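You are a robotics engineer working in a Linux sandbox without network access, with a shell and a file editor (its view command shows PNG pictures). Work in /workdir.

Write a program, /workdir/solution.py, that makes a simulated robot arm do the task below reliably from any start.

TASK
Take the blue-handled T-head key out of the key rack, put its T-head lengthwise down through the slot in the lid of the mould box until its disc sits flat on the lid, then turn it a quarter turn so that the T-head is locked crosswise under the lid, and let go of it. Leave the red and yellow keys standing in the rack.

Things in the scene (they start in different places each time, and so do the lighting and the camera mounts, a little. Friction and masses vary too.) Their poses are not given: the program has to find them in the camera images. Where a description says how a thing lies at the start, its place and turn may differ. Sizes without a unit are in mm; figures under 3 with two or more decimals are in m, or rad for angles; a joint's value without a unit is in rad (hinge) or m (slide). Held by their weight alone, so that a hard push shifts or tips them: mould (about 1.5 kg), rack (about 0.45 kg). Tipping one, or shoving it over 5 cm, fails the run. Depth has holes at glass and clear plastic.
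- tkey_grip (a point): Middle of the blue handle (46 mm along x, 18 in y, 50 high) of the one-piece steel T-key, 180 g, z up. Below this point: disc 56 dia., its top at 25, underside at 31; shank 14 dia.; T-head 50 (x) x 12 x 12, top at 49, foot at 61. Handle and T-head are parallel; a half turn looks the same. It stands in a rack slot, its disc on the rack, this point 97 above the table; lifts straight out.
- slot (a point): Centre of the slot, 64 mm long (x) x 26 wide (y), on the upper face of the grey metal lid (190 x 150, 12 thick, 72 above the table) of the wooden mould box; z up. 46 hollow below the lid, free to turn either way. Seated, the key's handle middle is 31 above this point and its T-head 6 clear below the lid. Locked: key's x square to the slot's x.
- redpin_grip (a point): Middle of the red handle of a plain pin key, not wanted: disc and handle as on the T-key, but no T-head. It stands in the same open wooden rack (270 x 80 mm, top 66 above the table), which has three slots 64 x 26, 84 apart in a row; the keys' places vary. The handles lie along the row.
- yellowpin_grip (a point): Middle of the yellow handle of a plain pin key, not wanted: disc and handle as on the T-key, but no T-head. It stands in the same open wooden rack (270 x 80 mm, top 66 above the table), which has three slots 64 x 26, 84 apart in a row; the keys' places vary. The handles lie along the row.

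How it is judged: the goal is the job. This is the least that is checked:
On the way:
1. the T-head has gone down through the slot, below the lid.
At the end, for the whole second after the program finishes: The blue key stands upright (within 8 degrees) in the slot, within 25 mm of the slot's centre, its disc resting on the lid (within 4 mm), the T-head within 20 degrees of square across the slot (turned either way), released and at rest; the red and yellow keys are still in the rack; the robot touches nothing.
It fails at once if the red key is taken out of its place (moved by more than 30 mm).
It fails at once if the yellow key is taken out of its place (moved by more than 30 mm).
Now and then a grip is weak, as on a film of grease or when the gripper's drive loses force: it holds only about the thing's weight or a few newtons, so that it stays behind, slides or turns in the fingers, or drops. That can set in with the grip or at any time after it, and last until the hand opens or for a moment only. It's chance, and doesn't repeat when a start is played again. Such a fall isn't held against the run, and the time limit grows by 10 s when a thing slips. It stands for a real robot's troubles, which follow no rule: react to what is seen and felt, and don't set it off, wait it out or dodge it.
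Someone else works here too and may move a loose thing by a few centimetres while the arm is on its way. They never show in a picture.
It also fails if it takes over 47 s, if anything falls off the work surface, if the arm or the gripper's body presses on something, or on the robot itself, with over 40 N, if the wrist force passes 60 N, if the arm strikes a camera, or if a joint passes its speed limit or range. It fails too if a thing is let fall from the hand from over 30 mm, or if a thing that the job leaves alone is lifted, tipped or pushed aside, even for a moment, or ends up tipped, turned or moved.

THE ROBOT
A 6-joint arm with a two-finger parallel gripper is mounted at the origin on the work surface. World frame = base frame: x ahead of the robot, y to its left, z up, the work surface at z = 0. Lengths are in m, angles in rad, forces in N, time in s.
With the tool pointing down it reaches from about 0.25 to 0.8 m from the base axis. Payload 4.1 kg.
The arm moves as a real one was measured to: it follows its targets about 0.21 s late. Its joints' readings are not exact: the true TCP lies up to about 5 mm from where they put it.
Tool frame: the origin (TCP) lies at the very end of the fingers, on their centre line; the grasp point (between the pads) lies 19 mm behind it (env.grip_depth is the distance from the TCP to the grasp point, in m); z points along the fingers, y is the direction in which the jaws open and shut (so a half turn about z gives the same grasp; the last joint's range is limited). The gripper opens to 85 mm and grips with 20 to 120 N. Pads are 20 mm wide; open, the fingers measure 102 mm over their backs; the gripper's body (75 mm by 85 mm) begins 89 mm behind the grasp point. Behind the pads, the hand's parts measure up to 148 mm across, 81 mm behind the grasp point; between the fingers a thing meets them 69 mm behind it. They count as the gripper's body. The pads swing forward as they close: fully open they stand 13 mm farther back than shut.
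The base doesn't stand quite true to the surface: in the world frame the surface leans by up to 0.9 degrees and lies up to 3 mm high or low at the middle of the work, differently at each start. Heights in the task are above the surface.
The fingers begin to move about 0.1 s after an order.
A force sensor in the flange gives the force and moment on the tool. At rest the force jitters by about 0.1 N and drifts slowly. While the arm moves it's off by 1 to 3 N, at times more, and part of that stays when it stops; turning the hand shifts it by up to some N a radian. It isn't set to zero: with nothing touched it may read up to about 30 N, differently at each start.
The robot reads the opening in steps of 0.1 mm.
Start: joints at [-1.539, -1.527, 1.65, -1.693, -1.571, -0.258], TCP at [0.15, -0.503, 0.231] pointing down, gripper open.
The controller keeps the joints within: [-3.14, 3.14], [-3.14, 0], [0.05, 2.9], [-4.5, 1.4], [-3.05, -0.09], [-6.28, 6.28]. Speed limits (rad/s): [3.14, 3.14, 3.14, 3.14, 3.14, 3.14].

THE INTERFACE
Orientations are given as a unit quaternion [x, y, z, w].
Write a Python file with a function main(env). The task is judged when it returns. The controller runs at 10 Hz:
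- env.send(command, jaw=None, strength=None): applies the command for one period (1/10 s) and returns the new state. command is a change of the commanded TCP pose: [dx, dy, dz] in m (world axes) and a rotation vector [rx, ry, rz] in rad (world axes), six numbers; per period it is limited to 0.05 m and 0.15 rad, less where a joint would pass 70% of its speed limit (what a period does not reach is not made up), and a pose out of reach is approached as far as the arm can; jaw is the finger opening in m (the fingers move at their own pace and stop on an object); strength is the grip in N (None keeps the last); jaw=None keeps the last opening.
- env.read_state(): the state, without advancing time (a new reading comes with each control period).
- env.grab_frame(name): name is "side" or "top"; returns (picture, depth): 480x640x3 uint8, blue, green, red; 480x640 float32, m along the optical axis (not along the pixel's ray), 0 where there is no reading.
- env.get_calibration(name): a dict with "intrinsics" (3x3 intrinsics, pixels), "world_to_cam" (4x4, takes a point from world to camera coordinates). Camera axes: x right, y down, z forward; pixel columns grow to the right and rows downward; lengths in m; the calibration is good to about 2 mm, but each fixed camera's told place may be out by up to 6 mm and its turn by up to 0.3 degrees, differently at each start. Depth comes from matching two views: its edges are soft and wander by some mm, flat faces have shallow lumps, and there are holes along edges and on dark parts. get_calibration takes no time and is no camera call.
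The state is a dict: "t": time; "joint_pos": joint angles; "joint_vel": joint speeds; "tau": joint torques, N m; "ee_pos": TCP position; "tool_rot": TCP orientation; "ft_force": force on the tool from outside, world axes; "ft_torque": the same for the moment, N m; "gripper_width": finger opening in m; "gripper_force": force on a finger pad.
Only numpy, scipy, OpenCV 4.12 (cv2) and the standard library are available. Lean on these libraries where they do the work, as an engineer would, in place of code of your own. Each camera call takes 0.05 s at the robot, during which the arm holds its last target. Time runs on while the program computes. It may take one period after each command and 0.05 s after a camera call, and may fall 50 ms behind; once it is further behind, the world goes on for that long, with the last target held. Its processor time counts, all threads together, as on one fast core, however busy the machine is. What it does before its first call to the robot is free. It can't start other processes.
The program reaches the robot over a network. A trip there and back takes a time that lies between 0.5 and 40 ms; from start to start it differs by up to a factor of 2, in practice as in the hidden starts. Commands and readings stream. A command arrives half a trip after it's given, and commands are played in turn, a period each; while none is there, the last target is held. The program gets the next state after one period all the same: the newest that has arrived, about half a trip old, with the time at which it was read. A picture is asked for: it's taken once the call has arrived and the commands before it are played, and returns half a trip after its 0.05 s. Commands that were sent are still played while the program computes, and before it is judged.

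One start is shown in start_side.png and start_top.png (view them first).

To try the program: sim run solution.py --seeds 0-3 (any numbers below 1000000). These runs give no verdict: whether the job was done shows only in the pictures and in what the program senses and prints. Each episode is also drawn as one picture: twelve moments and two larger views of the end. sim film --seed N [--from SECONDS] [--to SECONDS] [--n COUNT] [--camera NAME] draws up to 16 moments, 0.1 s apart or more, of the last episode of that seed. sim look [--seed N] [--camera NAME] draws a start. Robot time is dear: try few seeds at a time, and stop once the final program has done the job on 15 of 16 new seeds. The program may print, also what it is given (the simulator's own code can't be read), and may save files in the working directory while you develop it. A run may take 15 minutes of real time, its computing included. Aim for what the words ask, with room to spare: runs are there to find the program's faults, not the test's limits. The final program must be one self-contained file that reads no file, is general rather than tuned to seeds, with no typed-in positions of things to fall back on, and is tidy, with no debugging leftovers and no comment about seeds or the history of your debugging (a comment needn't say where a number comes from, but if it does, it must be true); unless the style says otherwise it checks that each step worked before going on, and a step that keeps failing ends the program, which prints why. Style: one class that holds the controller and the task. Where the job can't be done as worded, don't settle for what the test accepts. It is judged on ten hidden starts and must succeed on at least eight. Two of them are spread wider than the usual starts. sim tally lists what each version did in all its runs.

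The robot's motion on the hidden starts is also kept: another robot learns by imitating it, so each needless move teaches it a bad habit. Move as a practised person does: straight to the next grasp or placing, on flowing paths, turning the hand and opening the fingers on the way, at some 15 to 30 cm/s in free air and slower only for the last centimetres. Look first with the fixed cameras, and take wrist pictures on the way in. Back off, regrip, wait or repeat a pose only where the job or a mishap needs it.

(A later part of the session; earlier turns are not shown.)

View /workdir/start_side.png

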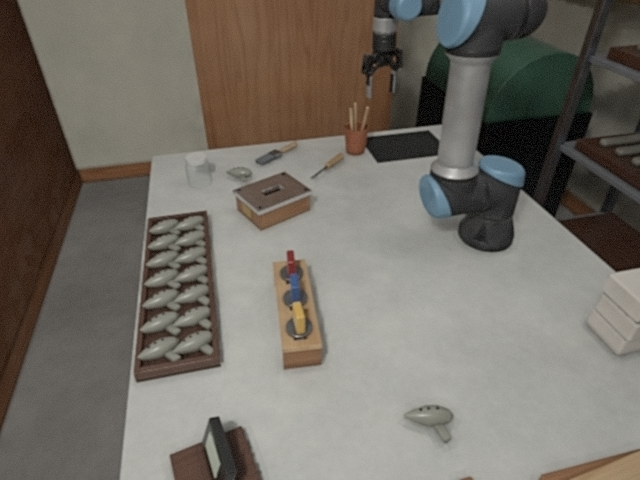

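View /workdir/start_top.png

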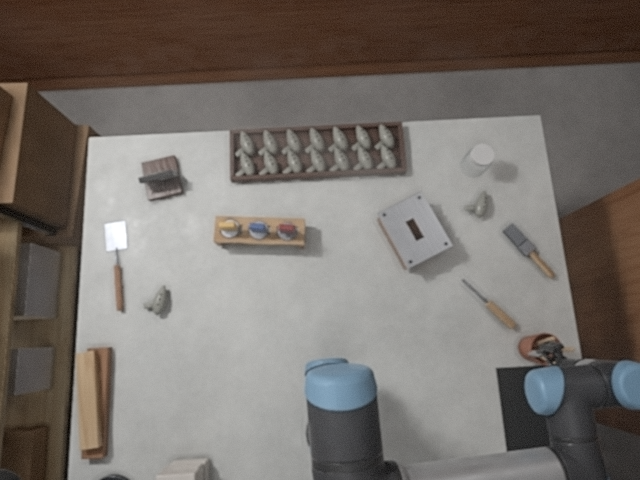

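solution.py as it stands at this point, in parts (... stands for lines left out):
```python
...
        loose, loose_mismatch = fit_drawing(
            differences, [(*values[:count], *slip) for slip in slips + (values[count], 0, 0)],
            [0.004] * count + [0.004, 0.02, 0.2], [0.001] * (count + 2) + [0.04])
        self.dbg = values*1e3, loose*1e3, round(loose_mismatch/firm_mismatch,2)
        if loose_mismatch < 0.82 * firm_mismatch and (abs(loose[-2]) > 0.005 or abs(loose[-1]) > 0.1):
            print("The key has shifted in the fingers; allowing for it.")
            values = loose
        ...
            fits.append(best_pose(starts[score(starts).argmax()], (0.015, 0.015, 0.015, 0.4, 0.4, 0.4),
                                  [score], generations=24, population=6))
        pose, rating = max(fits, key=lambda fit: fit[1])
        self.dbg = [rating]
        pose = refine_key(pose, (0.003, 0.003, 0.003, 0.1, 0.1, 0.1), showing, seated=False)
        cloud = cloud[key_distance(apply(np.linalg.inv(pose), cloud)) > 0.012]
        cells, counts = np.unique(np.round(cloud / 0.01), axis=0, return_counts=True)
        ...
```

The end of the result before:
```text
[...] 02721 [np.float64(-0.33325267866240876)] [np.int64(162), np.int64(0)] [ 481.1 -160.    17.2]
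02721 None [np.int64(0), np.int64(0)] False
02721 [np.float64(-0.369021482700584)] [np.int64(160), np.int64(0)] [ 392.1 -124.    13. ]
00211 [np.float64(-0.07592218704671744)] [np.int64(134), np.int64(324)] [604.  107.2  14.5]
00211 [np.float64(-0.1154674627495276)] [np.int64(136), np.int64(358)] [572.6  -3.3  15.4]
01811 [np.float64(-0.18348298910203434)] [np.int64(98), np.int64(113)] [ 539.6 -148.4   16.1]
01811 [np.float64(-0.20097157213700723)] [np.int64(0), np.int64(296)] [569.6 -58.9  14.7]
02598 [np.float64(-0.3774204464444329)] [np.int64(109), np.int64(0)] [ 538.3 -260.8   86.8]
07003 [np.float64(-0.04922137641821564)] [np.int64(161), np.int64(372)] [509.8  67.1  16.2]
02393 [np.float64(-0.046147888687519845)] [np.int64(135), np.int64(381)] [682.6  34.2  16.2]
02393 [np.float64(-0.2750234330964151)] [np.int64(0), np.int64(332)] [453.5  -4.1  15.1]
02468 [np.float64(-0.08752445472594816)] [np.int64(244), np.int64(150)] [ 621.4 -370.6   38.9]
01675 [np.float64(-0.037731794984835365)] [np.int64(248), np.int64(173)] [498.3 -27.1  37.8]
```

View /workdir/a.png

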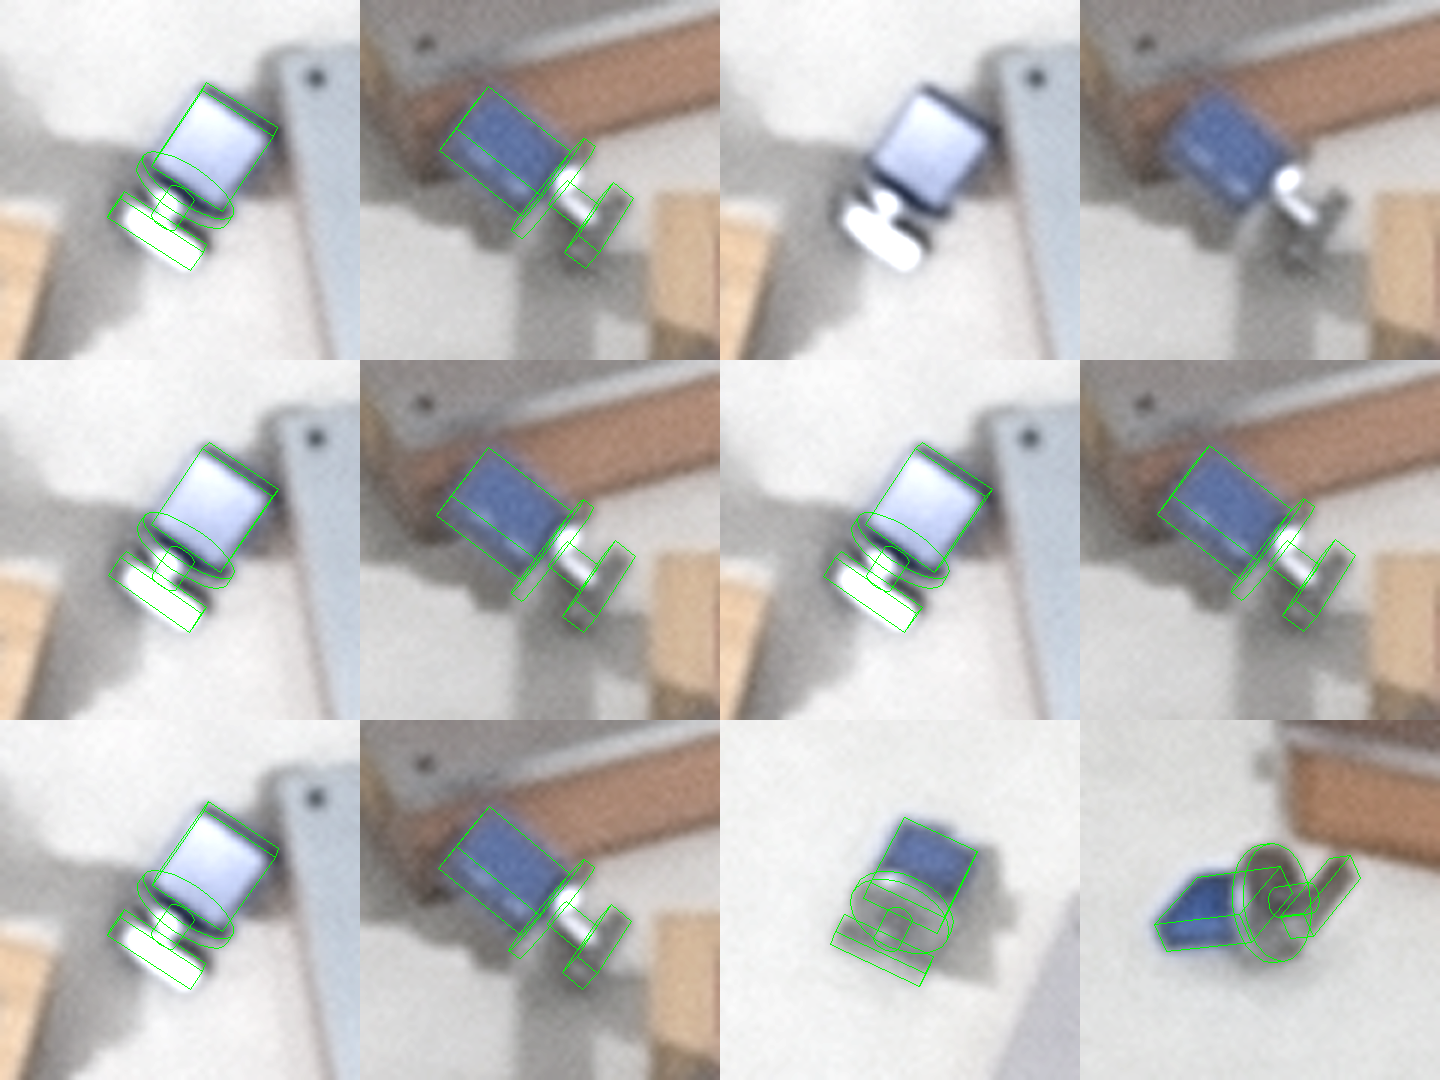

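```bash
cd /workdir; python3 - <<'E'
exec(open('ed.py').read())
rep("        self.dbg = [rating]\n","        if rating < -0.9:\n            return None\n")
rep("        self.dbg = values*1e3, loose*1e3, round(loose_mismatch/firm_mismatch,2)\n","")
save()
E
sed -n '1,50p;345,680p' solution.py
```

```bash
cd /workdir; sed -n '680,$p' solution.py
```

```text
"""Take the blue T-head key from its rack, seat it in the mould's lid and lock it.

Poses are 4x4 matrices. Things are located in the "scene" frame: the top camera's world,
levelled so that the table is z = 0. The side camera is registered to that frame on the
lid and the rack, and the arm on the round blue cap of its wrist.
"""
from itertools import product
from types import SimpleNamespace

import cv2
import numpy as np
from scipy.optimize import differential_evolution, least_squares
from scipy.spatial.transform import Rotation

# Things, in m. The key's frame has its origin in the middle of the handle.
LID_SIZE, LID_TOP = (0.190, 0.150), 0.072
RACK_SIZE, RACK_TOP, RACK_PITCH = (0.270, 0.080), 0.066, 0.084
SLOT_SIZE, PLATE_THICKNESS = (0.064, 0.026), 0.012
LID_SCREWS = np.array([[x, y, 0] for x in (-0.08, 0.08) for y in (-0.06, 0.06)])
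HANDLE_HALF = np.array([0.023, 0.009, 0.025])
HEAD_HALF, HEAD_Z = np.array([0.025, 0.006, 0.006]), -0.055
DISC_RADIUS, DISC_HALF, DISC_Z, SHANK_RADIUS = 0.028, 0.003, -0.028, 0.007
KEY_SEAT, KEY_FOOT = 0.031, 0.061
# How it can come to rest: its lean from upright, and its roll about the shank.
RESTING_ATTITUDES = np.radians([(0, 0), (54, 0), (110, 0), (90, 90), (30, 90), (180, 0)])
HANDLE_POINTS = np.array(list(product((-0.9, -0.3, 0.3, 0.9), repeat=3))) * HANDLE_HALF
HANDLE_LOOK = np.array([0.021, 0.0075, 0.024])  # Its rounded edges make it look smaller.

# Robot.
PERIOD, EXPOSURE = 0.1, 0.044
CAP_BEHIND_TCP, CAP_RADIUS = 0.366, 0.0385
CAP_SHOULDER = ((0.029, 0.003), (0.034, 0.010))  # Radius and depth of its rounded top edge.
CAP_SKIRT = (0.018, 0.040, 0.052)  # Depth of its lower rim: inward, sideways and outward.
WRIST_BEHIND_TCP, WRIST_SIDEWAYS, WRIST_LINK, SHOULDER_HEIGHT = 0.308, 0.133, 0.100, 0.163
ARM_SPAN = (0.25, 0.78)  # Shoulder to wrist, with the elbow neither folded nor straight.
HAND_ERROR = np.array([0.003, 0.003, 0.0012])  # Of its place, once the cap has been seen.
MAX_LEAN = np.radians(65)
JAW_OPEN, JAW_ROOM, GRIP_FORCE = 0.085, 0.030, 60.0
GRIP_HEIGHT = 0.004  # Of the pads' middle above the handle's.

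# Motion, in m, rad, s and N.
TRAVEL_SPEED, TOUCH_SPEED, TURN_SPEED, ACCELERATION = 0.28, 0.012, 1.2, 0.5
CARRY_HEIGHT = 0.222  # Of the handle's middle: the T-head passes well over the other keys.
MOUTH_GAP = 0.008  # Between T-head and lid, where the slow descent begins.
TOUCH_FORCE, BUMP_FORCE = 2.5, 14.0
LAY_DOWN_COST = 3.5  # Of laying a fallen key down to grip it anew, on the scale of posture_cost.
MAX_ROUNDS = 8


def pose_of(position=(0, 0, 0), rotvec=(0, 0, 0)):
        return axis / np.sinc(1 - tilt_of(pose) / np.pi)

    level_start, level_end = (pose_of(rotvec=-lean(pose)) @ pose for pose in (start, end))
    return (pose_of(rotvec=lean(start) + share * (lean(end) - lean(start)))
            @ pose_of(rotvec=share * turn_between(level_start, level_end)) @ level_start)[:3, :3]


def rounded_path(corners):
    """Closely spaced points along a polyline with rounded corners, and the distance to each."""
    points = [corners[0]]
    u = np.linspace(0, 1, 20)[:, None]
    for i in range(1, len(corners) - 1):
        legs = []
        for j in (i - 1, i + 1):
            leg = corners[j] - corners[i]
            share = 0.65 if j in (0, len(corners) - 1) else 0.5
            legs.append(leg * min(share, 0.09 / (np.linalg.norm(leg) + 1e-9)))
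        points.append(corners[i] + (1 - u) ** 2 * legs[0] + u ** 2 * legs[1])
    points = np.vstack(points + [corners[-1]])
    return points, np.append(0, np.cumsum(np.linalg.norm(np.diff(points, axis=0), axis=1) + 1e-9))


def ease(share):
    share = np.clip(share, 0, 1)
    return share * share * (3 - 2 * share)


class KeyLocker:
    """Perception, motion control and the task."""

    def __init__(self, env):
        self.env = env
        self.state = env.read_state()
        self.cameras = {}
        for name in ("top", "side"):
            calibration = env.get_calibration(name)
            intrinsics = np.array(calibration["intrinsics"])
            rows, columns = np.mgrid[:480, :640]
            rays = np.dstack([columns, rows, np.ones_like(rows)]) @ np.linalg.inv(intrinsics).T
            self.cameras[name] = SimpleNamespace(
                intrinsics=intrinsics, rays=rays.astype(np.float32), backdrop=None, balance=np.eye(3),
                to_scene=np.linalg.inv(calibration["world_to_cam"]))
        self.scene_to_base = np.eye(4)
        self.registered = np.eye(4)  # The same, without the corrections made for one grip.
        self.target = self.tcp()
        self.speed = 0.0
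        self.free_force = self.state["ft_force"]  # Follows the sensor's drift.
        self.push = np.zeros(3)
        self.jaw = JAW_OPEN
        self.lid = self.rack = None
        self.key = None  # Its pose while it is not held, relative to its holder if it has one.
        self.holder = None  # The rack or the lid, while the key is seated in it.
        self.grip = None  # The key's pose in the tool frame while it is held.
        self.grip_width = self.grip_level = 0.0  # Of the handle, and of the TCP when it closed.
        self.last_seat = None  # Holder and key pose where the key was last known to be seated.
        self.obstacles = np.empty((0, 3))

    # ---- Perception ----

    def view_of(self, name, picture, depth):
        """A frame with its camera's geometry and the scene point of each pixel."""
        camera = self.cameras[name]
        points = cv2.transform(camera.rays * depth[..., None], camera.to_scene[:3])
        return SimpleNamespace(name=name, picture=cv2.transform(picture, camera.balance),
                               valid=depth > 0, points=points,
                               backdrop=camera.backdrop, intrinsics=camera.intrinsics, eye=camera.to_scene[:3, 3],
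                               from_scene=np.linalg.inv(camera.to_scene))

    @staticmethod
    def work_area(view):
        """Mask of what is in reach, leaving out the robot's shoulder."""
        x, y = view.points[..., 0], view.points[..., 1]
        squared = x * x + y * y
        return view.valid & (squared > 0.26 ** 2) & (squared < 0.92 ** 2) & (x > 0)

    def level_camera(self, name, frame):
        """Make the table grey and z = 0 for this camera; returns its height and lean before."""
        view = self.view_of(name, *frame)
        low = self.work_area(view) & (np.abs(view.points[..., 2]) < 0.03)
        points, colours = view.points[low][::12], view.picture[low][::12]
        design = np.column_stack([points[:, :2], np.ones(len(points))])
        inliers = np.ones(len(points), bool)
        for tolerance in (0.012, 0.008, 0.007, 0.007, 0.007):
            plane = np.linalg.lstsq(design[inliers], points[inliers, 2], rcond=None)[0]
            inliers = np.abs(design @ plane - points[:, 2]) < tolerance
        table = np.array([[0, 0, plane[2]], [plane[1], -plane[0], 0]])
        camera = self.cameras[name]
        camera.to_scene = np.linalg.inv(pose_of(*table)) @ camera.to_scene
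        tone = np.median(colours[inliers], axis=0)
        camera.balance = np.diag(np.clip(tone.mean() / tone, 0.85, 1.15))
        return table

    def detect_plate(self, view, size, top):
        """Rough pose of the level rectangle of this size and height, or None."""
        height = view.points[..., 2]
        mask = self.work_area(view) & (np.abs(height - top) < 0.012)
        count, labels, stats, _ = cv2.connectedComponentsWithStats(
            cv2.morphologyEx(mask.astype(np.uint8), cv2.MORPH_OPEN, np.ones((3, 3))))
        best, least_error = None, 0.06
        for label in range(1, count):
            if stats[label, cv2.CC_STAT_AREA] < 400:
                continue
            centre, sides, angle = cv2.minAreaRect(view.points[labels == label][:, :2].copy())
            error = abs(max(sides) - size[0]) + abs(min(sides) - size[1])
            if error < least_error:
                yaw = np.radians(angle if sides[0] > sides[1] else angle + 90)
                best, least_error = upright(centre, top, yaw), error
        return best

    @staticmethod
    def outline_scorer(view, size, top):
        """Rates poses of a level plate: high ground inside its outline, low ground outside."""
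        above = view.points[..., 2] - np.float32(top)
        level = np.where(above > -0.012, np.float32(1), np.float32(-1))
        level[~view.valid | (above > 0.065)] = 0
        rings = [rectangle_edges(np.add(size, grow), 0.025)[:, :3] for grow in (-0.04, -0.012, 0.016)]
        weights = np.concatenate([np.full(len(ring), weight / len(ring))
                                  for ring, weight in zip(rings, (1, 1, -1))])
        return region_scorer(view, cv2.blur(level, (5, 5)), np.vstack(rings), weights)

    @staticmethod
    def fit_plate(view, guess, size, reach):
        """Exact pose of the lid or the rack from its edges and the lid's dark screws."""
        outlines = [size, SLOT_SIZE] if size == LID_SIZE else [size]
        edges = np.vstack([rectangle_edges(outline, 0.008, z)
                           for outline in outlines for z in (0, -PLATE_THICKNESS)])
        eye = apply(np.linalg.inv(guess), view.eye)
        sight = edges[:, None, :3] + np.outer(np.arange(0.002, 0.03, 0.003), eye / np.linalg.norm(eye))
        solid = box_distance(sight, (0, 0, -PLATE_THICKNESS / 2), np.append(size, PLATE_THICKNESS) / 2) < 0
        solid &= box_distance(sight[..., :2], 0, np.divide(SLOT_SIZE, 2)) > 0
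        scorers = [edge_scorer(view, guess, edges[~solid.any(1)])]
        if size == LID_SIZE:
            scorers.append(region_scorer(view, detail(view.picture).mean(2), LID_SCREWS, np.full(4, -0.05)))
        return best_pose(guess, (reach, reach, 0, 0, 0, 0.06), scorers, generations=25, population=20)[0]

    def track_plate(self, plate, views):
        """Follow the lid or the rack by matching its pattern in the first pictures."""
        def pattern_scorer(view, pose):
            points, first = plate.patterns[view.name]
            covered = view.valid & (view.points[..., 2] > pose[2, 3] + 0.02)
            covered = cv2.dilate(covered.astype(np.uint8), np.ones((9, 9)))
            clear = sample(covered, project_batch(view, pose[None], points))[0] == 0
            if clear.mean() < 0.15:
                return lambda poses: np.zeros(len(poses))
            points, first = points[clear], first[clear].ravel()
            area, corner = window(view, apply(pose, points), 15)
            pattern = np.tanh(detail(view.picture[area]))

            def score(poses):
                now = sample(pattern, project_batch(view, poses, points) - corner).reshape(len(poses), -1)
                return clear.mean() * (now @ first) / (np.linalg.norm(now, axis=1) * np.linalg.norm(first) + 1e-6)
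            return score

        outlines = [self.outline_scorer(view, plate.size, plate.pose[2, 3]) for view in views]
        rough, _ = best_pose(plate.pose, (0.07, 0.07, 0, 0, 0, 0.45), outlines, generations=14)
        scorers = [pattern_scorer(view, rough) for view in views]
        pose, match = best_pose(rough, (0.018, 0.018, 0, 0, 0, 0.12), scorers)
        unmoved = sum(score(plate.pose[None])[0] for score in scorers)
        if match > 1.08 * unmoved + 0.04:
            plate.pose = pose

    @staticmethod
    def handle_scorer(view):
        """Rates key poses by the blue seen where the handle would be, 0 to 1."""
        blue = cv2.GaussianBlur(blueness(view.picture), (0, 0), 0.8)
        return region_scorer(view, blue, HANDLE_POINTS, np.full(len(HANDLE_POINTS), 1 / len(HANDLE_POINTS)))

    @staticmethod
    def find_cap(view, expected):
        """Scene position of the top of the wrist's blue cap, or None if it isn't seen well."""
        area, corner = window(view, expected[None], 50)
        points = view.points[area]
        blue, _, red = cv2.split(view.picture[area].astype(np.float32))
        tint = blue - red
        face = (view.valid[area] & (tint > 0.15 * blue) & (np.abs(points[..., 2] - expected[2]) < 0.025)
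                & (np.linalg.norm(points[..., :2] - expected[:2], axis=-1) < CAP_RADIUS + 0.02))
        if face.sum() < 300:
            return None
        centre = np.median(points[face], axis=0).astype(float)
        face &= np.linalg.norm(points[..., :2] - centre[:2], axis=-1) < 0.6 * CAP_RADIUS
        if not face.any():
            return None
        centre[2] = np.median(points[face][:, 2])

        angles = np.linspace(0, 2 * np.pi, 60, endpoint=False)
        spokes = np.column_stack([np.cos(angles), np.sin(angles), np.zeros_like(angles)])
        radii, step = np.linspace(CAP_RADIUS - 0.016, CAP_RADIUS + 0.024, 161, retstep=True)
        samples = centre + spokes[:, None] * radii[:, None]
        inside = sample(tint, project(view, samples) - corner) > np.median(tint[face]) / 2
        rim = spokes[:, :2] * (radii[0] + step * inside.sum(1))[:, None]

        skirt = np.polyval(np.polyfit((-1, 0, 1), CAP_SKIRT, 2), np.cos(angles - arm_bearing(centre)))
        rays = np.vstack([centre - view.eye + radius * spokes - np.outer(depth, (0, 0, 1))
                          for radius, depth in (*CAP_SHOULDER, (CAP_RADIUS, skirt))])
        outline = view.eye + rays * (centre[2] - view.eye[2]) / rays[:, 2:] - centre
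        extent = (outline @ spokes.T).max(0)
        fit = least_squares(lambda c: ((rim - c[:2]) @ spokes[:, :2].T - extent).max(1) - c[2],
                            np.zeros(3), loss="soft_l1", f_scale=0.0005)
        if np.median(np.abs(fit.fun)) > 0.0015 or abs(fit.x[2]) > 0.003:
            return None
        return centre + (*fit.x[:2], 0)

    def survey(self):
        """Level both cameras, find the lid and the rack, and register side to top."""
        frames = {name: self.env.grab_frame(name) for name in self.cameras}
        tables = [self.level_camera(name, frame) for name, frame in frames.items()]
        top, side = (self.view_of(name, *frames[name]) for name in ("top", "side"))
        plates = []
        for name, size, height in (("lid", LID_SIZE, LID_TOP), ("rack", RACK_SIZE, RACK_TOP)):
            rough = self.detect_plate(top, size, height)
            if rough is None:
                rough = self.detect_plate(side, size, height)
            if rough is None:
                raise RuntimeError(f"the {name} is not to be seen")
            rough, _ = best_pose(rough, (0.04, 0.04, 0, 0, 0, 0.3),
                                 [self.outline_scorer(top, size, height)], generations=14)
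            plates.append(SimpleNamespace(size=size, pose=self.fit_plate(top, rough, size, 0.008), patterns={}))
        self.lid, self.rack = plates

        shift = (self.lid.pose - self.fit_plate(side, self.lid.pose, LID_SIZE, 0.022))[:3, 3]
        self.cameras["side"].to_scene = pose_of(shift) @ self.cameras["side"].to_scene
        self.scene_to_base = self.registered = pose_of(*np.mean(tables, axis=0)) @ pose_of(-shift / 2)
        views = [top, self.view_of("side", *frames["side"])]
        for view in views:
            self.cameras[view.name].backdrop = view.picture
            pattern = np.tanh(detail(view.picture))
            for plate in plates:
                x, y = (np.arange(-side / 2 - 0.004, side / 2 + 0.006, 0.003) for side in plate.size)
                points = np.stack(np.meshgrid(x, y, 0), -1).reshape(-1, 3)
                pixels = project_batch(view, plate.pose[None], points)
                covered = (view.valid & (view.points[..., 2] > plate.pose[2, 3] + 0.015)).astype(np.uint8)
                values = sample(pattern, pixels)[0]
                clear = sample(cv2.dilate(covered, np.ones((5, 5))), pixels)[0] == 0
                strongest = np.argsort(np.linalg.norm(values, axis=1) * clear)[-900::2]
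                plate.patterns[view.name] = points[strongest], values[strongest]

        places = np.array([self.rack.pose @ pose_of((i * RACK_PITCH, 0, KEY_SEAT)) for i in (-1, 0, 1)])
        tint = top.picture[..., 0] - np.float32(top.picture[..., 2])
        blue = region_scorer(top, tint, np.array([(x, 0, 0.018) for x in (-0.01, 0, 0.01)]), np.ones(3) / 3)(places)
        if blue.max() < np.median(blue) + 15:
            raise RuntimeError("no blue key is to be seen in the rack")
        self.note_seated(self.rack, places[blue.argmax()], [top], (0.003, 0.002, 0, 0, 0, 0))

    def note_seated(self, plate, guess, views, spread):
        pose = refine_key(guess, spread, views, seated=True)
        self.holder, self.key = plate, np.linalg.inv(plate.pose) @ pose

    def key_pose(self):
        return self.key if self.holder is None else self.holder.pose @ self.key

    def look(self, name):
        """Take a picture, and note where the arm was at that moment."""
        before, start = self.tcp(), self.state["t"]
        frame = self.env.grab_frame(name)
        self.state = self.env.read_state()
        view = self.view_of(name, *frame)
        view.tcp = self.tcp()
        share = min(EXPOSURE / max(self.state["t"] - start, 1e-6), 1)
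        view.tcp[:3, 3] += share * (before - view.tcp)[:3, 3]
        return view

    def register_arm(self, top):
        """Shift the scene-to-base transform so that the wrist's cap is where it is seen."""
        hand = self.in_scene(top.tcp)
        if tilt_of(hand) < np.pi - 0.1:
            return
        expected = hand[:3, 3] - CAP_BEHIND_TCP * hand[:3, 2]
        seen = self.find_cap(top, expected)
        if seen is not None:
            self.scene_to_base = self.registered = self.scene_to_base @ pose_of(expected - seen)

    def measure_grip(self, views):
        """Correct the hand's place and the key's pose in the hand by the held key's images."""
        hands = [self.in_scene(view.tcp) for view in views]
        shifts = np.eye(3)
        if len(views) == 1:  # The likeliest shifts that move the image sideways and upward.
            ray = (hands[0] @ self.grip)[:3, 3] - views[0].eye
            across = np.array([np.cross(ray, (0, 0, 1)), np.cross(np.cross(ray, (0, 0, 1)), ray)])
            across /= np.linalg.norm(across, axis=1, keepdims=True)
            weighted = across * HAND_ERROR ** 2
            shifts = np.linalg.solve(weighted @ across.T, weighted)
        count = len(shifts)
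        pads = pose_of((0, 0, -self.env.grip_depth))

        def slipped(sideways, forward=0.0, swing=0.0):
            return pads @ pose_of((sideways, 0, forward), (0, swing, 0)) @ np.linalg.inv(pads) @ self.grip

        slips = np.array([(-slide * hands[0][2, 0], -slide * hands[0][2, 2], swing)
                          for slide in np.arange(-0.007, 0.036, 0.007) for swing in (0, -0.25, 0.25)])
        grips = np.array([slipped(*slip) for slip in slips])
        if max(self.handle_scorer(view)(hand @ grips).max() for view, hand in zip(views, hands)) < 0.03:
            return
        comparers = [(key_comparer(view, hand @ grips, hand=hand, width=self.grip_width), hand)
                     for view, hand in zip(views, hands)]

        def differences(values):
            grip = slipped(*values[count:])
            return np.concatenate([compare(hand @ grip, values[:count] @ shifts) for compare, hand in comparers])

        values, firm_mismatch = fit_drawing(
            differences, [(*shift, 0) for shift in product((0, -0.005, 0.005), repeat=count)],
            [0.004] * count + [0.002], [0.001] * (count + 1))
        loose, loose_mismatch = fit_drawing(
            differences, [(*values[:count], *slip) for slip in slips + (values[count], 0, 0)],
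            [0.004] * count + [0.004, 0.02, 0.2], [0.001] * (count + 2) + [0.04])
        if loose_mismatch < 0.82 * firm_mismatch and (abs(loose[-2]) > 0.005 or abs(loose[-1]) > 0.1):
            print("The key has shifted in the fingers; allowing for it.")
            values = loose
        self.grip = slipped(*values[count:])
        self.scene_to_base = self.scene_to_base @ pose_of(-values[:count] @ shifts)

    def shows_key(self, camera, hand):
        """Whether the camera sees past the wrist to what the fingers hold."""
        ray = hand[:3, 3] - self.cameras[camera].to_scene[:3, 3]
        return ray @ hand[:3, 2] < np.cos(0.6) * np.linalg.norm(ray)

    def sight(self, plate, cameras):
        """Generator that spreads a look at the plate, the arm and the held key over periods."""
        views = []
        for name in cameras:
            views.append(self.look(name))
            if name == "top":
                self.register_arm(views[-1])
            if len(views) == len(cameras):
                self.track_plate(plate, views)
            yield
        views = [view for view in views if self.grip is not None and self.sees_held_key(view)]
        if views:
            self.measure_grip(views)

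    def sees_held_key(self, view):
        key = self.in_scene(view.tcp) @ self.grip
        in_front = np.float32(view.valid & (view.points[..., 2] > key[2, 3] + 0.07))
        hidden = sample(in_front, project_batch(view, key[None], HANDLE_POINTS)).mean()
        return self.shows_key(view.name, view.tcp) and hidden < 0.25
```

```text

    def handle_pixels(self, view):
        """Mask of the largest patch of the handle's blue that is low enough to be the key."""
        blue = cv2.GaussianBlur(blueness(view.picture), (0, 0), 0.8) > 0.4
        count, labels = cv2.connectedComponents(blue.astype(np.uint8))
        low = blue & self.work_area(view) & (np.abs(view.points[..., 2] - 0.08) < 0.095)
        sizes = np.bincount(labels[low], minlength=count)
        sizes[sizes < 0.4 * np.bincount(labels.ravel())] = 0
        return low & (labels == sizes.argmax()) & (sizes.max() >= 20)

    def confirm_seated(self, plate, pose):
        """Whether the side camera sees the key seated near this pose in the plate; notes it if so."""
        view = self.look("side")
        self.track_plate(plate, [view])
        self.note_seated(plate, plate.pose @ pose, [view], (0.002, 0.002, 0, 0, 0, 0))
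        corners = apply(self.key_pose(), np.array(list(product((-1, 1), repeat=3))) * (HANDLE_HALF + 0.003))
        outline = np.zeros(view.valid.shape, np.uint8)
        cv2.fillConvexPoly(outline, cv2.convexHull(np.int32(project(view, corners) + 0.5)), 1)
        not_mirrored = view.points[..., 2] > plate.pose[2, 3] + 0.015
        inside = outline[self.handle_pixels(view) & not_mirrored]
        if not inside.size or inside.mean() < 0.9:
            self.holder = self.key = None
        return self.key is not None

    def ground_distance(self, points):
        """Distance of scene points from the table, the mould and the rack."""
        distance = points[..., 2]
        for plate in (self.lid, self.rack):
            half = np.append(np.divide(plate.size, 2), plate.pose[2, 3])
            local = apply(np.linalg.inv(plate.pose), points)
            distance = np.minimum(distance, box_distance(local, (0, 0, -half[2]), half))
        return distance

    def find_loose_key(self, views):
        """Pose of the key however it lies, or None; also notes the things round it."""
        handles = [view.points[self.handle_pixels(view)] for view in views]
        showing = [view for view, points in zip(views, handles) if len(points)]
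        if not showing:
            return None
        middle = np.median(np.vstack(handles), axis=0).astype(float)

        grid = np.stack(np.meshgrid(*[np.arange(-0.0665, 0.04, 0.0055)] * 3), -1).reshape(-1, 3)
        grid[:, :2] += 0.0005
        solid = grid[key_distance(grid) < -0.0003][::3]
        in_handle = solid[:, 2] > -HANDLE_HALF[2]
        cloud = np.vstack([view.points[self.work_area(view)] for view in views])
        cloud = cloud[(cloud[:, 2] > 0.012) & (cloud[:, 2] < 0.2)]
        own = cloud[np.linalg.norm(cloud - middle, axis=1) < 0.08]
        own = own[self.ground_distance(own) > 0.01]
        own, blue = (points[::len(points) // 80 + 1] for points in (np.vstack([own, middle]), np.vstack(handles)))
        maps = [(view, cv2.GaussianBlur(blueness(view.picture), (0, 0), 1.0),
                 np.linalg.norm(view.points - np.float32(view.eye), axis=-1)) for view in views]

        def score(poses):
            """Rewards points that lie on the key and blue on its handle; the key can't be seen through."""
            def local(points):
                return (points - poses[:, None, :3, 3]) @ poses[:, :3, :3]

            rating = -np.minimum(np.abs(key_distance(local(own))) / 0.01, 1).mean(1)
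            rating -= np.minimum(np.abs(box_distance(local(blue), 0, HANDLE_HALF)) / 0.015, 1).mean(1)
            placed = solid @ poses[:, :3, :3].transpose(0, 2, 1) + poses[:, None, :3, 3]
            rating -= np.mean(self.ground_distance(placed) < -0.002, axis=1)
            for view, blues, ranges in maps:
                pixels = project_batch(view, poses, solid)
                beyond = sample(ranges, pixels) - np.linalg.norm(placed - view.eye, axis=-1)
                rating += (sample(blues, pixels[:, in_handle]).mean(1) / 2
                           - np.clip(beyond / 0.015, 0, 1).mean(1)) / len(maps)
            return rating

        fits = []
        for lean, roll in RESTING_ATTITUDES:
            starts = np.array([upright(middle, middle[2] - 0.005 - 0.01 * np.cos(lean) ** 2, yaw)
                               @ pose_of(rotvec=(lean, 0, 0)) @ pose_of(rotvec=(0, 0, roll))
                               for yaw in np.arange(0, 2 * np.pi, np.pi / 12)])
            fits.append(best_pose(starts[score(starts).argmax()], (0.015, 0.015, 0.015, 0.4, 0.4, 0.4),
                                  [score], generations=24, population=6))
        pose, rating = max(fits, key=lambda fit: fit[1])
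        if rating < -0.9:
            return None
        pose = refine_key(pose, (0.003, 0.003, 0.003, 0.1, 0.1, 0.1), showing, seated=False)
        cloud = cloud[key_distance(apply(np.linalg.inv(pose), cloud)) > 0.012]
        cells, counts = np.unique(np.round(cloud / 0.01), axis=0, return_counts=True)
        self.obstacles = 0.01 * cells[counts > 3]
        return pose

    # ---- Motion ----

    def tcp(self):
        return pose_of(self.state["ee_pos"], Rotation.from_quat(self.state["tool_rot"]).as_rotvec())

    def in_scene(self, pose):
        return np.linalg.inv(self.scene_to_base) @ pose

    def step(self, target):
        """Command a TCP pose, in the base frame, for one period."""
        command = np.append((target - self.target)[:3, 3], turn_between(self.target, target))
        self.state = self.env.send(command, jaw=self.jaw, strength=GRIP_FORCE)
        self.target = target
        self.push = self.state["ft_force"] - self.free_force
        self.free_force = self.free_force + np.clip(0.25 * self.push, -0.4, 0.4)
        if self.grip is not None and self.state["gripper_width"] < 0.6 * self.grip_width - 0.0025:
            self.grip, self.speed = None, 0.0
            raise RuntimeError("the key slipped out of the fingers")

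    def glide(self, goal, via=(), straight=(0.0, 0.0), end_speed=0.0, care=1.0, events=()):
        """Move smoothly past the `via` points to the scene pose that `goal()` returns.

        The hand doesn't turn over the `straight` first and last stretch; `care` slows the arrival.
        `events` are pairs of a distance to go and a generator, which from there on is
        advanced once a period. If that changes the goal, the path bends to follow it.
        """
        start, end = self.target, self.scene_to_base @ goal()
        points, distances = rounded_path(
            [start[:3, 3], *(apply(self.scene_to_base, point) for point in via), end[:3, 3]])
        length = distances[-1]
        turn_from = min(straight[0], 0.3 * length)
        turn_length = length - turn_from - min(straight[1], 0.45 * length)
        angle = np.linalg.norm(turn_between(start, end))
        turning_speed = TURN_SPEED * turn_length / (1.5 * angle + 1e-9)
        events = list(events)
        done, correction, drift, strained = 0.0, np.zeros(6), np.zeros(6), False
        while True:
            if events and length - done <= events[0][0] and next(events[0][1], "over") == "over":
                events.pop(0)
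            now = self.scene_to_base @ goal()
            lacking = np.append((now - end)[:3, 3], turn_between(end, now)) - correction
            astray = np.linalg.norm(lacking[:3]) + 0.05 * np.linalg.norm(lacking[3:])
            left = length - done
            if left <= 0 and not events and astray < 0.001:
                self.speed = end_speed
                return
            drift = 0.3 * drift + 0.35 * lacking * min(1, 0.015 / (astray + 1e-9))
            correction += drift
            room = max(left - 1.5 * max(astray - 0.008, 0), 0)
            off_turn = max(turn_from - done, done - turn_from - turn_length, 0)
            self.speed = min(TRAVEL_SPEED * min(self.state["joint_pos"][2] / 1.2 + 0.05, 1),  # Slower at full stretch.
                             self.speed + ACCELERATION * PERIOD,
                             np.sqrt(turning_speed ** 2 + ACCELERATION * off_turn),
                             np.sqrt(end_speed ** 2 + ACCELERATION * room), (0.02 + 2.2 * room) / care)
            done = min(done + self.speed * PERIOD, length)
            target = pose_of([np.interp(done, distances, axis) for axis in points.T] + correction[:3],
                             correction[3:])
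            target[:3, :3] = target[:3, :3] @ blend(start, end, ease((done - turn_from) / turn_length))
            heading = (target - self.target)[:3, 3]
            self.step(target)
            if np.linalg.norm(self.push) > BUMP_FORCE and self.push @ heading < 0:
                self.give_way(self.push)
                raise RuntimeError("the hand met something")
            strained |= np.abs(self.state["joint_vel"]).max() > 2.0 or self.state["joint_pos"][2] < 0.3
            if strained and length - done < 0.06:
                strained = False
                correction += self.resynchronise()

    def resynchronise(self):
        """Take the arm's pose at rest as its target; returns what the controller's limits had cut off."""
        wanted, self.speed = self.target, 0.0
        for _ in range(6):
            self.step(wanted)
        self.target = self.tcp()
        return np.append((self.target - wanted)[:3, 3], turn_between(wanted, self.target))

    def give_way(self, push):
        """Take back the part of the command that presses on something."""
        self.speed = 0.0
        touching, away = self.state["ee_pos"], push / np.linalg.norm(push)
        for relief in (0.002, 0.0005):  # More at first, to brake the lagging arm.
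            self.step(pose_of(touching + relief * away - self.target[:3, 3]) @ self.target)

    def set_jaw(self, opening):
        """Generator, for use as an event of a glide."""
        self.jaw = opening
        yield from ()

    # ---- The task ----

    def upright_grip(self):
        """The key's pose in a hand that takes it from straight above with the least turning."""
        grips = [np.linalg.inv(pose_of((0, 0, GRIP_HEIGHT - self.env.grip_depth), rotvec))
                 for rotvec in ((np.pi, 0, 0), (0, np.pi, 0))]
        return min(grips, key=lambda grip: np.linalg.norm(turn_between(self.target @ grip, self.key_pose())))

    def posture_cost(self, hand, opening):
        """How awkward a hand pose is: by its lean, the arm's reach and the things in the way."""
        spans = np.array([arm_span(hand), arm_span(raised(hand @ pose_of((0, 0, -0.02)), 0.18 - hand[2, 3]))])
        points = apply(np.linalg.inv(hand), self.obstacles)
        points = points[np.abs(points[:, :2]).max(1) < 0.1]
        points[:, 1] = np.abs(points[:, 1])
        clearance = np.minimum.reduce([
            box_distance(points, (0, opening / 2 + 0.005, -0.025), (0.011, 0.006, 0.025)) - 0.003,
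            box_distance(points, (0, 0, -0.085), (0.02, 0.072, 0.03)) - 0.008,
            box_distance(points, (0, 0, -0.24), (0.04, 0.043, 0.135)) - 0.012])
        lean = np.pi - tilt_of(hand)
        return (lean ** 2 + 10 * (lean > MAX_LEAN) + 100 * np.abs(spans - np.clip(spans, *ARM_SPAN)).max()
                - 60 * np.minimum(clearance, 0).sum())

    def placing(self, hand, grip):
        """Cost and yaw of the better of the two ways round to put the key into the slot."""
        def cost(yaw):
            there = self.lid.pose @ upright((0, 0), KEY_SEAT, yaw) @ np.linalg.inv(grip)
            return (self.posture_cost(there, JAW_OPEN) + 0.1 * np.linalg.norm(turn_between(hand, there))
                    + 0.5 * (not self.shows_key("side", there)))
        return min((cost(yaw), yaw) for yaw in (0, np.pi))

    def loose_holds(self):
        """Ways to hold the fallen key: hand pose in its frame, width, and how secure, 0 to 1."""
        pad = np.array(list(product(np.linspace(-0.011, 0.011, 5), [0], np.linspace(-0.037, 0, 8))))
        for yaw, lean in product(np.arange(4) * np.pi / 2, np.radians(np.arange(-110, 111, 10))):
            width = 2 * np.abs([np.sin(yaw), np.cos(yaw), 0]) @ HANDLE_HALF
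            facing = pose_of(rotvec=(0, 0, yaw))
            leaning = pose_of(rotvec=(0, np.pi + lean, 0)) @ pose_of((0, 0, self.env.grip_depth))
            if np.pi - tilt_of(self.key @ facing @ leaning) > MAX_LEAN:
                continue
            fingers = np.vstack([pad + (0, side * (width / 2 + 0.006), 0) for side in (-1, 1)])
            holds = []
            for x, z in product(np.arange(-0.018, 0.019, 0.003), np.arange(0, 0.025, 0.004)):
                hand = facing @ leaning
                hand[:3, 3] += facing[:3, :3] @ (x, 0, z)
                on_key = apply(hand, pad)
                overlap = np.mean(ease(0.5 - box_distance(on_key, 0, HANDLE_HALF) / 0.005))
                if (overlap > 0.25 and on_key[:, 2].min() > 0.006 - HANDLE_HALF[2]
                        and self.ground_distance(apply(self.key @ hand, fingers)).min() > 0.005):
                    holds.append((hand, width, overlap))
            if holds:
                yield max(holds, key=lambda hold: hold[2])
        # Next to a wall there may be room only to pinch the rim of the disc.
        for bearing, side in product(np.radians([60, 75, 90, 105, 120, -60, -75, -90, -105, -120]), (-1, 1)):
            yield (pose_of(rotvec=(0, 0, bearing)) @ pose_of((0.016, 0, DISC_Z), (0, -np.pi / 2, 0))
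                   @ pose_of(rotvec=(0, 0, side * np.pi / 2)), 2 * DISC_HALF, 0.25 * np.sin(bearing) ** 8)

    def plan_loose_grip(self):
        """Grip and width for a fallen key, if possible such that it can go straight to the slot."""
        options = []
        for hold, width, security in self.loose_holds():
            grip, hand = np.linalg.inv(hold), self.key @ hold
            options.append((self.posture_cost(hand, width + JAW_ROOM) - security
                            + min(self.placing(hand, grip)[0], LAY_DOWN_COST)
                            + 0.1 * np.linalg.norm(turn_between(self.target, hand)), grip, width))
        cost, grip, width = min(options, key=lambda option: option[0])
        if cost > 2.5 * LAY_DOWN_COST:
            raise RuntimeError("the key lies where the hand can't take it")
        return grip, width

    def take_key(self):
        self.scene_to_base = self.registered
        holder, pose = self.holder, self.key
        grip, width = (self.upright_grip(), 2 * HANDLE_HALF[1]) if holder else self.plan_loose_grip()

        def goal():
            return self.key_pose() @ np.linalg.inv(grip)

        here, there, axis = self.in_scene(self.target)[:3, 3], goal()[:3, 3], goal()[:3, 2]
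        via = [there - 0.13 * axis] if np.linalg.norm(np.cross(there - here, axis)) > 0.015 else []
        if holder:
            self.jaw = JAW_OPEN
            self.glide(goal, via, (0.02, 0.12), events=[(0.1, self.sight(holder, ("top", "side"))),
                                                        (0.045, self.sight(holder, ("side",))),
                                                        (0.02, self.set_jaw(width + JAW_ROOM))])
            self.last_seat = holder, pose
        else:
            self.jaw = width + JAW_ROOM
            behind = there - 0.02 * axis
            self.glide(goal, [np.append(behind[:2], 0.2), behind], (0, 0.13), care=1.3)
        self.close_on(width)
        self.grip, self.grip_width, self.grip_level = grip, width, self.target[2, 3]

    def close_on(self, width):
        """Close the fingers on the key, and again if the grip feels weak."""
        for _ in range(3):
            self.jaw, still = 0.0, 0
            for _ in range(15):
                before = self.state["gripper_width"]
                self.step(self.target)
                if np.linalg.norm(self.push) > BUMP_FORCE:
                    self.give_way(self.push)
                still = still + 1 if abs(before - self.state["gripper_width"]) < 0.0005 else 0
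                if self.state["gripper_force"] > GRIP_FORCE / 2 or still > 2:
                    break
            if not 0.9 * width - 0.004 < self.state["gripper_width"] < width + 0.007:
                raise RuntimeError("the fingers did not close on the key")
            if self.state["gripper_force"] > GRIP_FORCE / 2:
                return
            print("The grip is weak; gripping again.")
            self.open_from(width)
        raise RuntimeError("the grip stays weak")

    def open_from(self, width):
        self.grip, self.jaw = None, min(width + JAW_ROOM, JAW_OPEN)
        for _ in range(12):
            self.step(self.target)
            if self.state["gripper_width"] > self.jaw - 0.02:
                break

    def touch_down(self, depth):
        """Lower the hand slowly until it feels support, by `depth` at most."""
        self.speed = 0.0
        for _ in range(round(depth / (PERIOD * TOUCH_SPEED))):
            self.step(raised(self.target, -PERIOD * TOUCH_SPEED))
            if self.push[2] > TOUCH_FORCE:
                self.give_way(self.push * (0, 0, 1))
                return

    def watch_lift(self):
        """Generator, for use as an event: puts the key back if the grip weakens as it leaves its place."""
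        start, weak = self.grip_level, 0
        for _ in range(8):
            if self.state["ee_pos"][2] > start + 0.02:
                return
            weak = weak + 1 if self.state["gripper_force"] < GRIP_FORCE / 2 else 0
            if weak > 1:
                self.step(raised(self.target, (self.state["ee_pos"][2] - self.target[2, 3]) / 2))
                self.touch_down(self.target[2, 3] - start)
                self.grip = None
                raise RuntimeError("the grip weakened as the key was lifted")
            yield

    def lay_down(self):
        """Lay a fallen key on free table, with its handle toward where a leaning hand has room."""
        hand = self.in_scene(self.target)
        key = hand @ self.grip
        body = np.vstack([face for eye in np.eye(3) for face, _ in key_faces(eye, False) + key_faces(-eye, False)])
        height = key[2, 3] - apply(key, body)[:, 2].min() + 0.012
        things = np.vstack([self.obstacles[:, :2], (0, 0)])
        spots = [radius * np.array([np.cos(bearing), np.sin(bearing)])
                 for radius, bearing in product(np.arange(0.42, 0.6, 0.04), np.arange(-0.8, 0.81, 0.1))]
        spot = max(spots, key=lambda spot: min(np.linalg.norm(things - spot, axis=1).min(), 0.12)
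                   - 0.05 * np.linalg.norm(spot - key[:2, 3]))
        heading = np.arctan2(key[1, 2], key[0, 2])
        leaning = pose_of(rotvec=(0, np.pi + 0.9, 0))
        turn = min(np.arange(-2.8, 2.9, 0.2), key=lambda turn: 0.1 * abs(turn) + max(
            self.posture_cost(upright(spot, 0.015, heading + turn + error) @ leaning, JAW_OPEN)
            for error in (-0.4, 0, 0.4)))
        there = upright(spot, height, turn) @ pose_of(-key[:3, 3]) @ hand
        self.glide(lambda: there, [np.append(pose[:2, 3], 0.18) for pose in (hand, there)], (0.1, 0.08),
                   TOUCH_SPEED, events=[(np.inf, self.watch_lift())])
        self.touch_down(0.022)
        self.open_from(self.grip_width)
        self.key = None

    def over_slot(self, yaw, height, shift=(0, 0)):
        """Hand pose that holds the key upright, `height` above its seat in the lid."""
        return self.lid.pose @ upright(shift, KEY_SEAT + height, yaw) @ np.linalg.inv(self.grip)

    def key_in_lid(self):
        return np.linalg.inv(self.lid.pose) @ self.in_scene(self.tcp()) @ self.grip

    def carry_and_insert(self):
        hand = self.in_scene(self.target)
        mouth = KEY_FOOT - KEY_SEAT + MOUTH_GAP
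        _, yaw = self.placing(hand, self.grip)
        via = [raised(pose, CARRY_HEIGHT - (pose @ self.grip)[2, 3])[:3, 3]
               for pose in (hand, self.over_slot(yaw, 0))]
        cameras = ("top", "side") if self.shows_key("top", self.over_slot(yaw, 0)) else ("side",)
        self.glide(lambda: self.over_slot(yaw, mouth), via, (via[0][2] - hand[2, 3] - 0.06, 0.06), TOUCH_SPEED,
                   events=[(np.inf, self.watch_lift()), (0.075, self.sight(self.lid, ("top", "side"))),
                           (0.012, self.sight(self.lid, cameras))])
        shifts = [(0, 0), (0, 0.006), (0, -0.006), (0.006, 0), (-0.006, 0)]
        while not self.lower_key():
            if not shifts:
                raise RuntimeError("the T-head does not go into the slot")
            print("The T-head met the lid; aiming again.")
            shift, hand = shifts.pop(0), self.in_scene(self.target)
            # The touch tells how far down the key reaches.
            self.grip = np.linalg.inv(hand) @ raised(hand @ self.grip, KEY_FOOT - 0.001 - self.key_in_lid()[2, 3])
            self.glide(lambda: raised(hand, MOUTH_GAP))
            self.glide(lambda: self.over_slot(yaw, mouth, shift),
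                       events=[(np.inf, self.sight(self.lid, cameras))])
        self.holder = self.lid

    def lower_key(self):
        """Lower the key until it touches; returns whether it went down to its seat."""
        self.speed = 0.0
        while True:
            height = (self.in_scene(self.target) @ self.grip)[2, 3] - LID_TOP - KEY_SEAT
            if height < -0.012:  # It gives way in the fingers; the look after letting go decides.
                return True
            in_slot = height > 0.006 and self.key_in_lid()[2, 3] < KEY_FOOT - 0.005
            self.step(raised(self.target, -PERIOD * TOUCH_SPEED * (2.2 if in_slot else 1)))
            if self.push[2] > TOUCH_FORCE:
                self.give_way(self.push * (0, 0, 1))
                return self.key_in_lid()[2, 3] - KEY_SEAT < 0.012

    def turn_key(self):
        """Turn the seated key about its shank until it is square to the slot."""
        angle = half_turn_wrap(np.pi / 2 - yaw_of(self.key_in_lid()))
        if abs(angle) > 1.4 and angle * self.state["joint_pos"][5] < 0:
            angle -= np.pi * np.sign(angle)  # Toward the middle of the last joint's range.
        start = self.target @ self.grip
        count = int(abs(angle) / (0.8 * TURN_SPEED * PERIOD)) + 1
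        for i in range(1, count + 2):
            self.step(start @ pose_of(rotvec=(0, 0, angle * ease(i / count))) @ np.linalg.inv(self.grip))
            if np.linalg.norm(self.push) > 2 * BUMP_FORCE:
                print("The key is stiff to turn; letting go to look.")
                self.give_way(self.push)
                return

    def draw_back(self):
        """Draw the open fingers back until they are above a seated key's handle."""
        hand = self.in_scene(self.target)
        rise = LID_TOP + KEY_SEAT + HANDLE_HALF[2] + 0.03 - hand[2, 3]
        if rise > 0.002:
            clear = hand @ pose_of((0, 0, -min(rise / -hand[2, 2], 0.07)))
            self.glide(lambda: raised(clear, hand[2, 3] + rise - clear[2, 3]), [clear[:3, 3]], care=0.3)

    def find_key(self):
        """Look for the key where it was last seated, or else everywhere, with the arm drawn in."""
        self.draw_back()
        if self.last_seat and self.confirm_seated(*self.last_seat):
            return
        self.last_seat = None
        hand = self.in_scene(self.target)
        bearing = np.arctan2(hand[1, 3], hand[0, 3])
        for swing in (0, -0.9 if bearing > -0.6 else 0.9):
            spot = 0.3 * np.array([np.cos(bearing + swing), np.sin(bearing + swing)])
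            aside = upright(spot, 0.25, yaw_of(hand) + swing) @ pose_of(rotvec=(np.pi, 0, 0))
            self.glide(lambda: aside, [np.append(self.target[:2, 3], 0.25)], care=0.3)
            views = [self.look(name) for name in ("top", "side")]
            for plate in (self.lid, self.rack):
                self.track_plate(plate, views)
            pose = self.find_loose_key(views)
            if pose is None:
                continue
            for plate in (self.lid, self.rack):
                place = apply(np.linalg.inv(plate.pose), pose[:3, 3]) - (0, 0, KEY_SEAT)
                if tilt_of(pose) < 0.25 and np.all(np.abs(place) < (plate.size[0] / 2, 0.015, 0.01)):
                    guess = upright(pose[:2, 3], plate.pose[2, 3] + KEY_SEAT, yaw_of(pose))
                    self.note_seated(plate, guess, views, (0.003, 0.003, 0, 0, 0, 0.15))
                    return
            self.holder, self.key = None, pose
            return
        raise RuntimeError("the blue key is not to be seen")

    def is_locked(self):
        return (self.holder is self.lid and np.linalg.norm(self.key[:2, 3]) < 0.022
                and abs(half_turn_wrap(yaw_of(self.key) - np.pi / 2)) < np.radians(14))

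    def advance(self):
        """Do what is left of the job from where things stand; returns whether the key is locked."""
        if self.grip is None:
            if self.key is None:
                self.find_key()
            if self.is_locked():
                return True
            self.take_key()
        if self.holder is None and self.placing(self.target, self.grip)[0] > LAY_DOWN_COST:
            self.lay_down()
            return False
        if self.holder is not self.lid:
            self.carry_and_insert()
        if tilt_of(self.target) > np.pi - 0.45:  # A leaning hand lets go and takes it from above.
            self.turn_key()
        seat = np.linalg.inv(self.lid.pose) @ self.in_scene(self.target) @ self.grip
        square_in_fingers = self.state["gripper_width"] < self.grip_width + 0.005
        self.last_seat = (self.lid, upright(seat[:2, 3], KEY_SEAT, yaw_of(seat))) if square_in_fingers else None
        self.open_from(self.grip_width)
        self.find_key()
        return self.is_locked()

    def run(self):
        try:
            self.survey()
        except RuntimeError as trouble:
            print(f"Giving up: {trouble}.")
            return
        troubles = []
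        for _ in range(MAX_ROUNDS):
            try:
                if self.advance():
                    print("The blue key is locked in the lid.")
                    return
                troubles.append("the key is not yet locked")
            except RuntimeError as trouble:
                troubles.append(str(trouble))
                if self.grip is None:
                    self.holder = self.key = None
                    self.open_from(max(self.state["gripper_width"], self.grip_width))
            if troubles.count(troubles[-1]) > 3:
                break
            print(f"Going on after a setback: {troubles[-1]}.")
        print(f"Giving up: {troubles[-1]}.")


def main(env):
    cv2.setNumThreads(1)
    KeyLocker(env).run()
```

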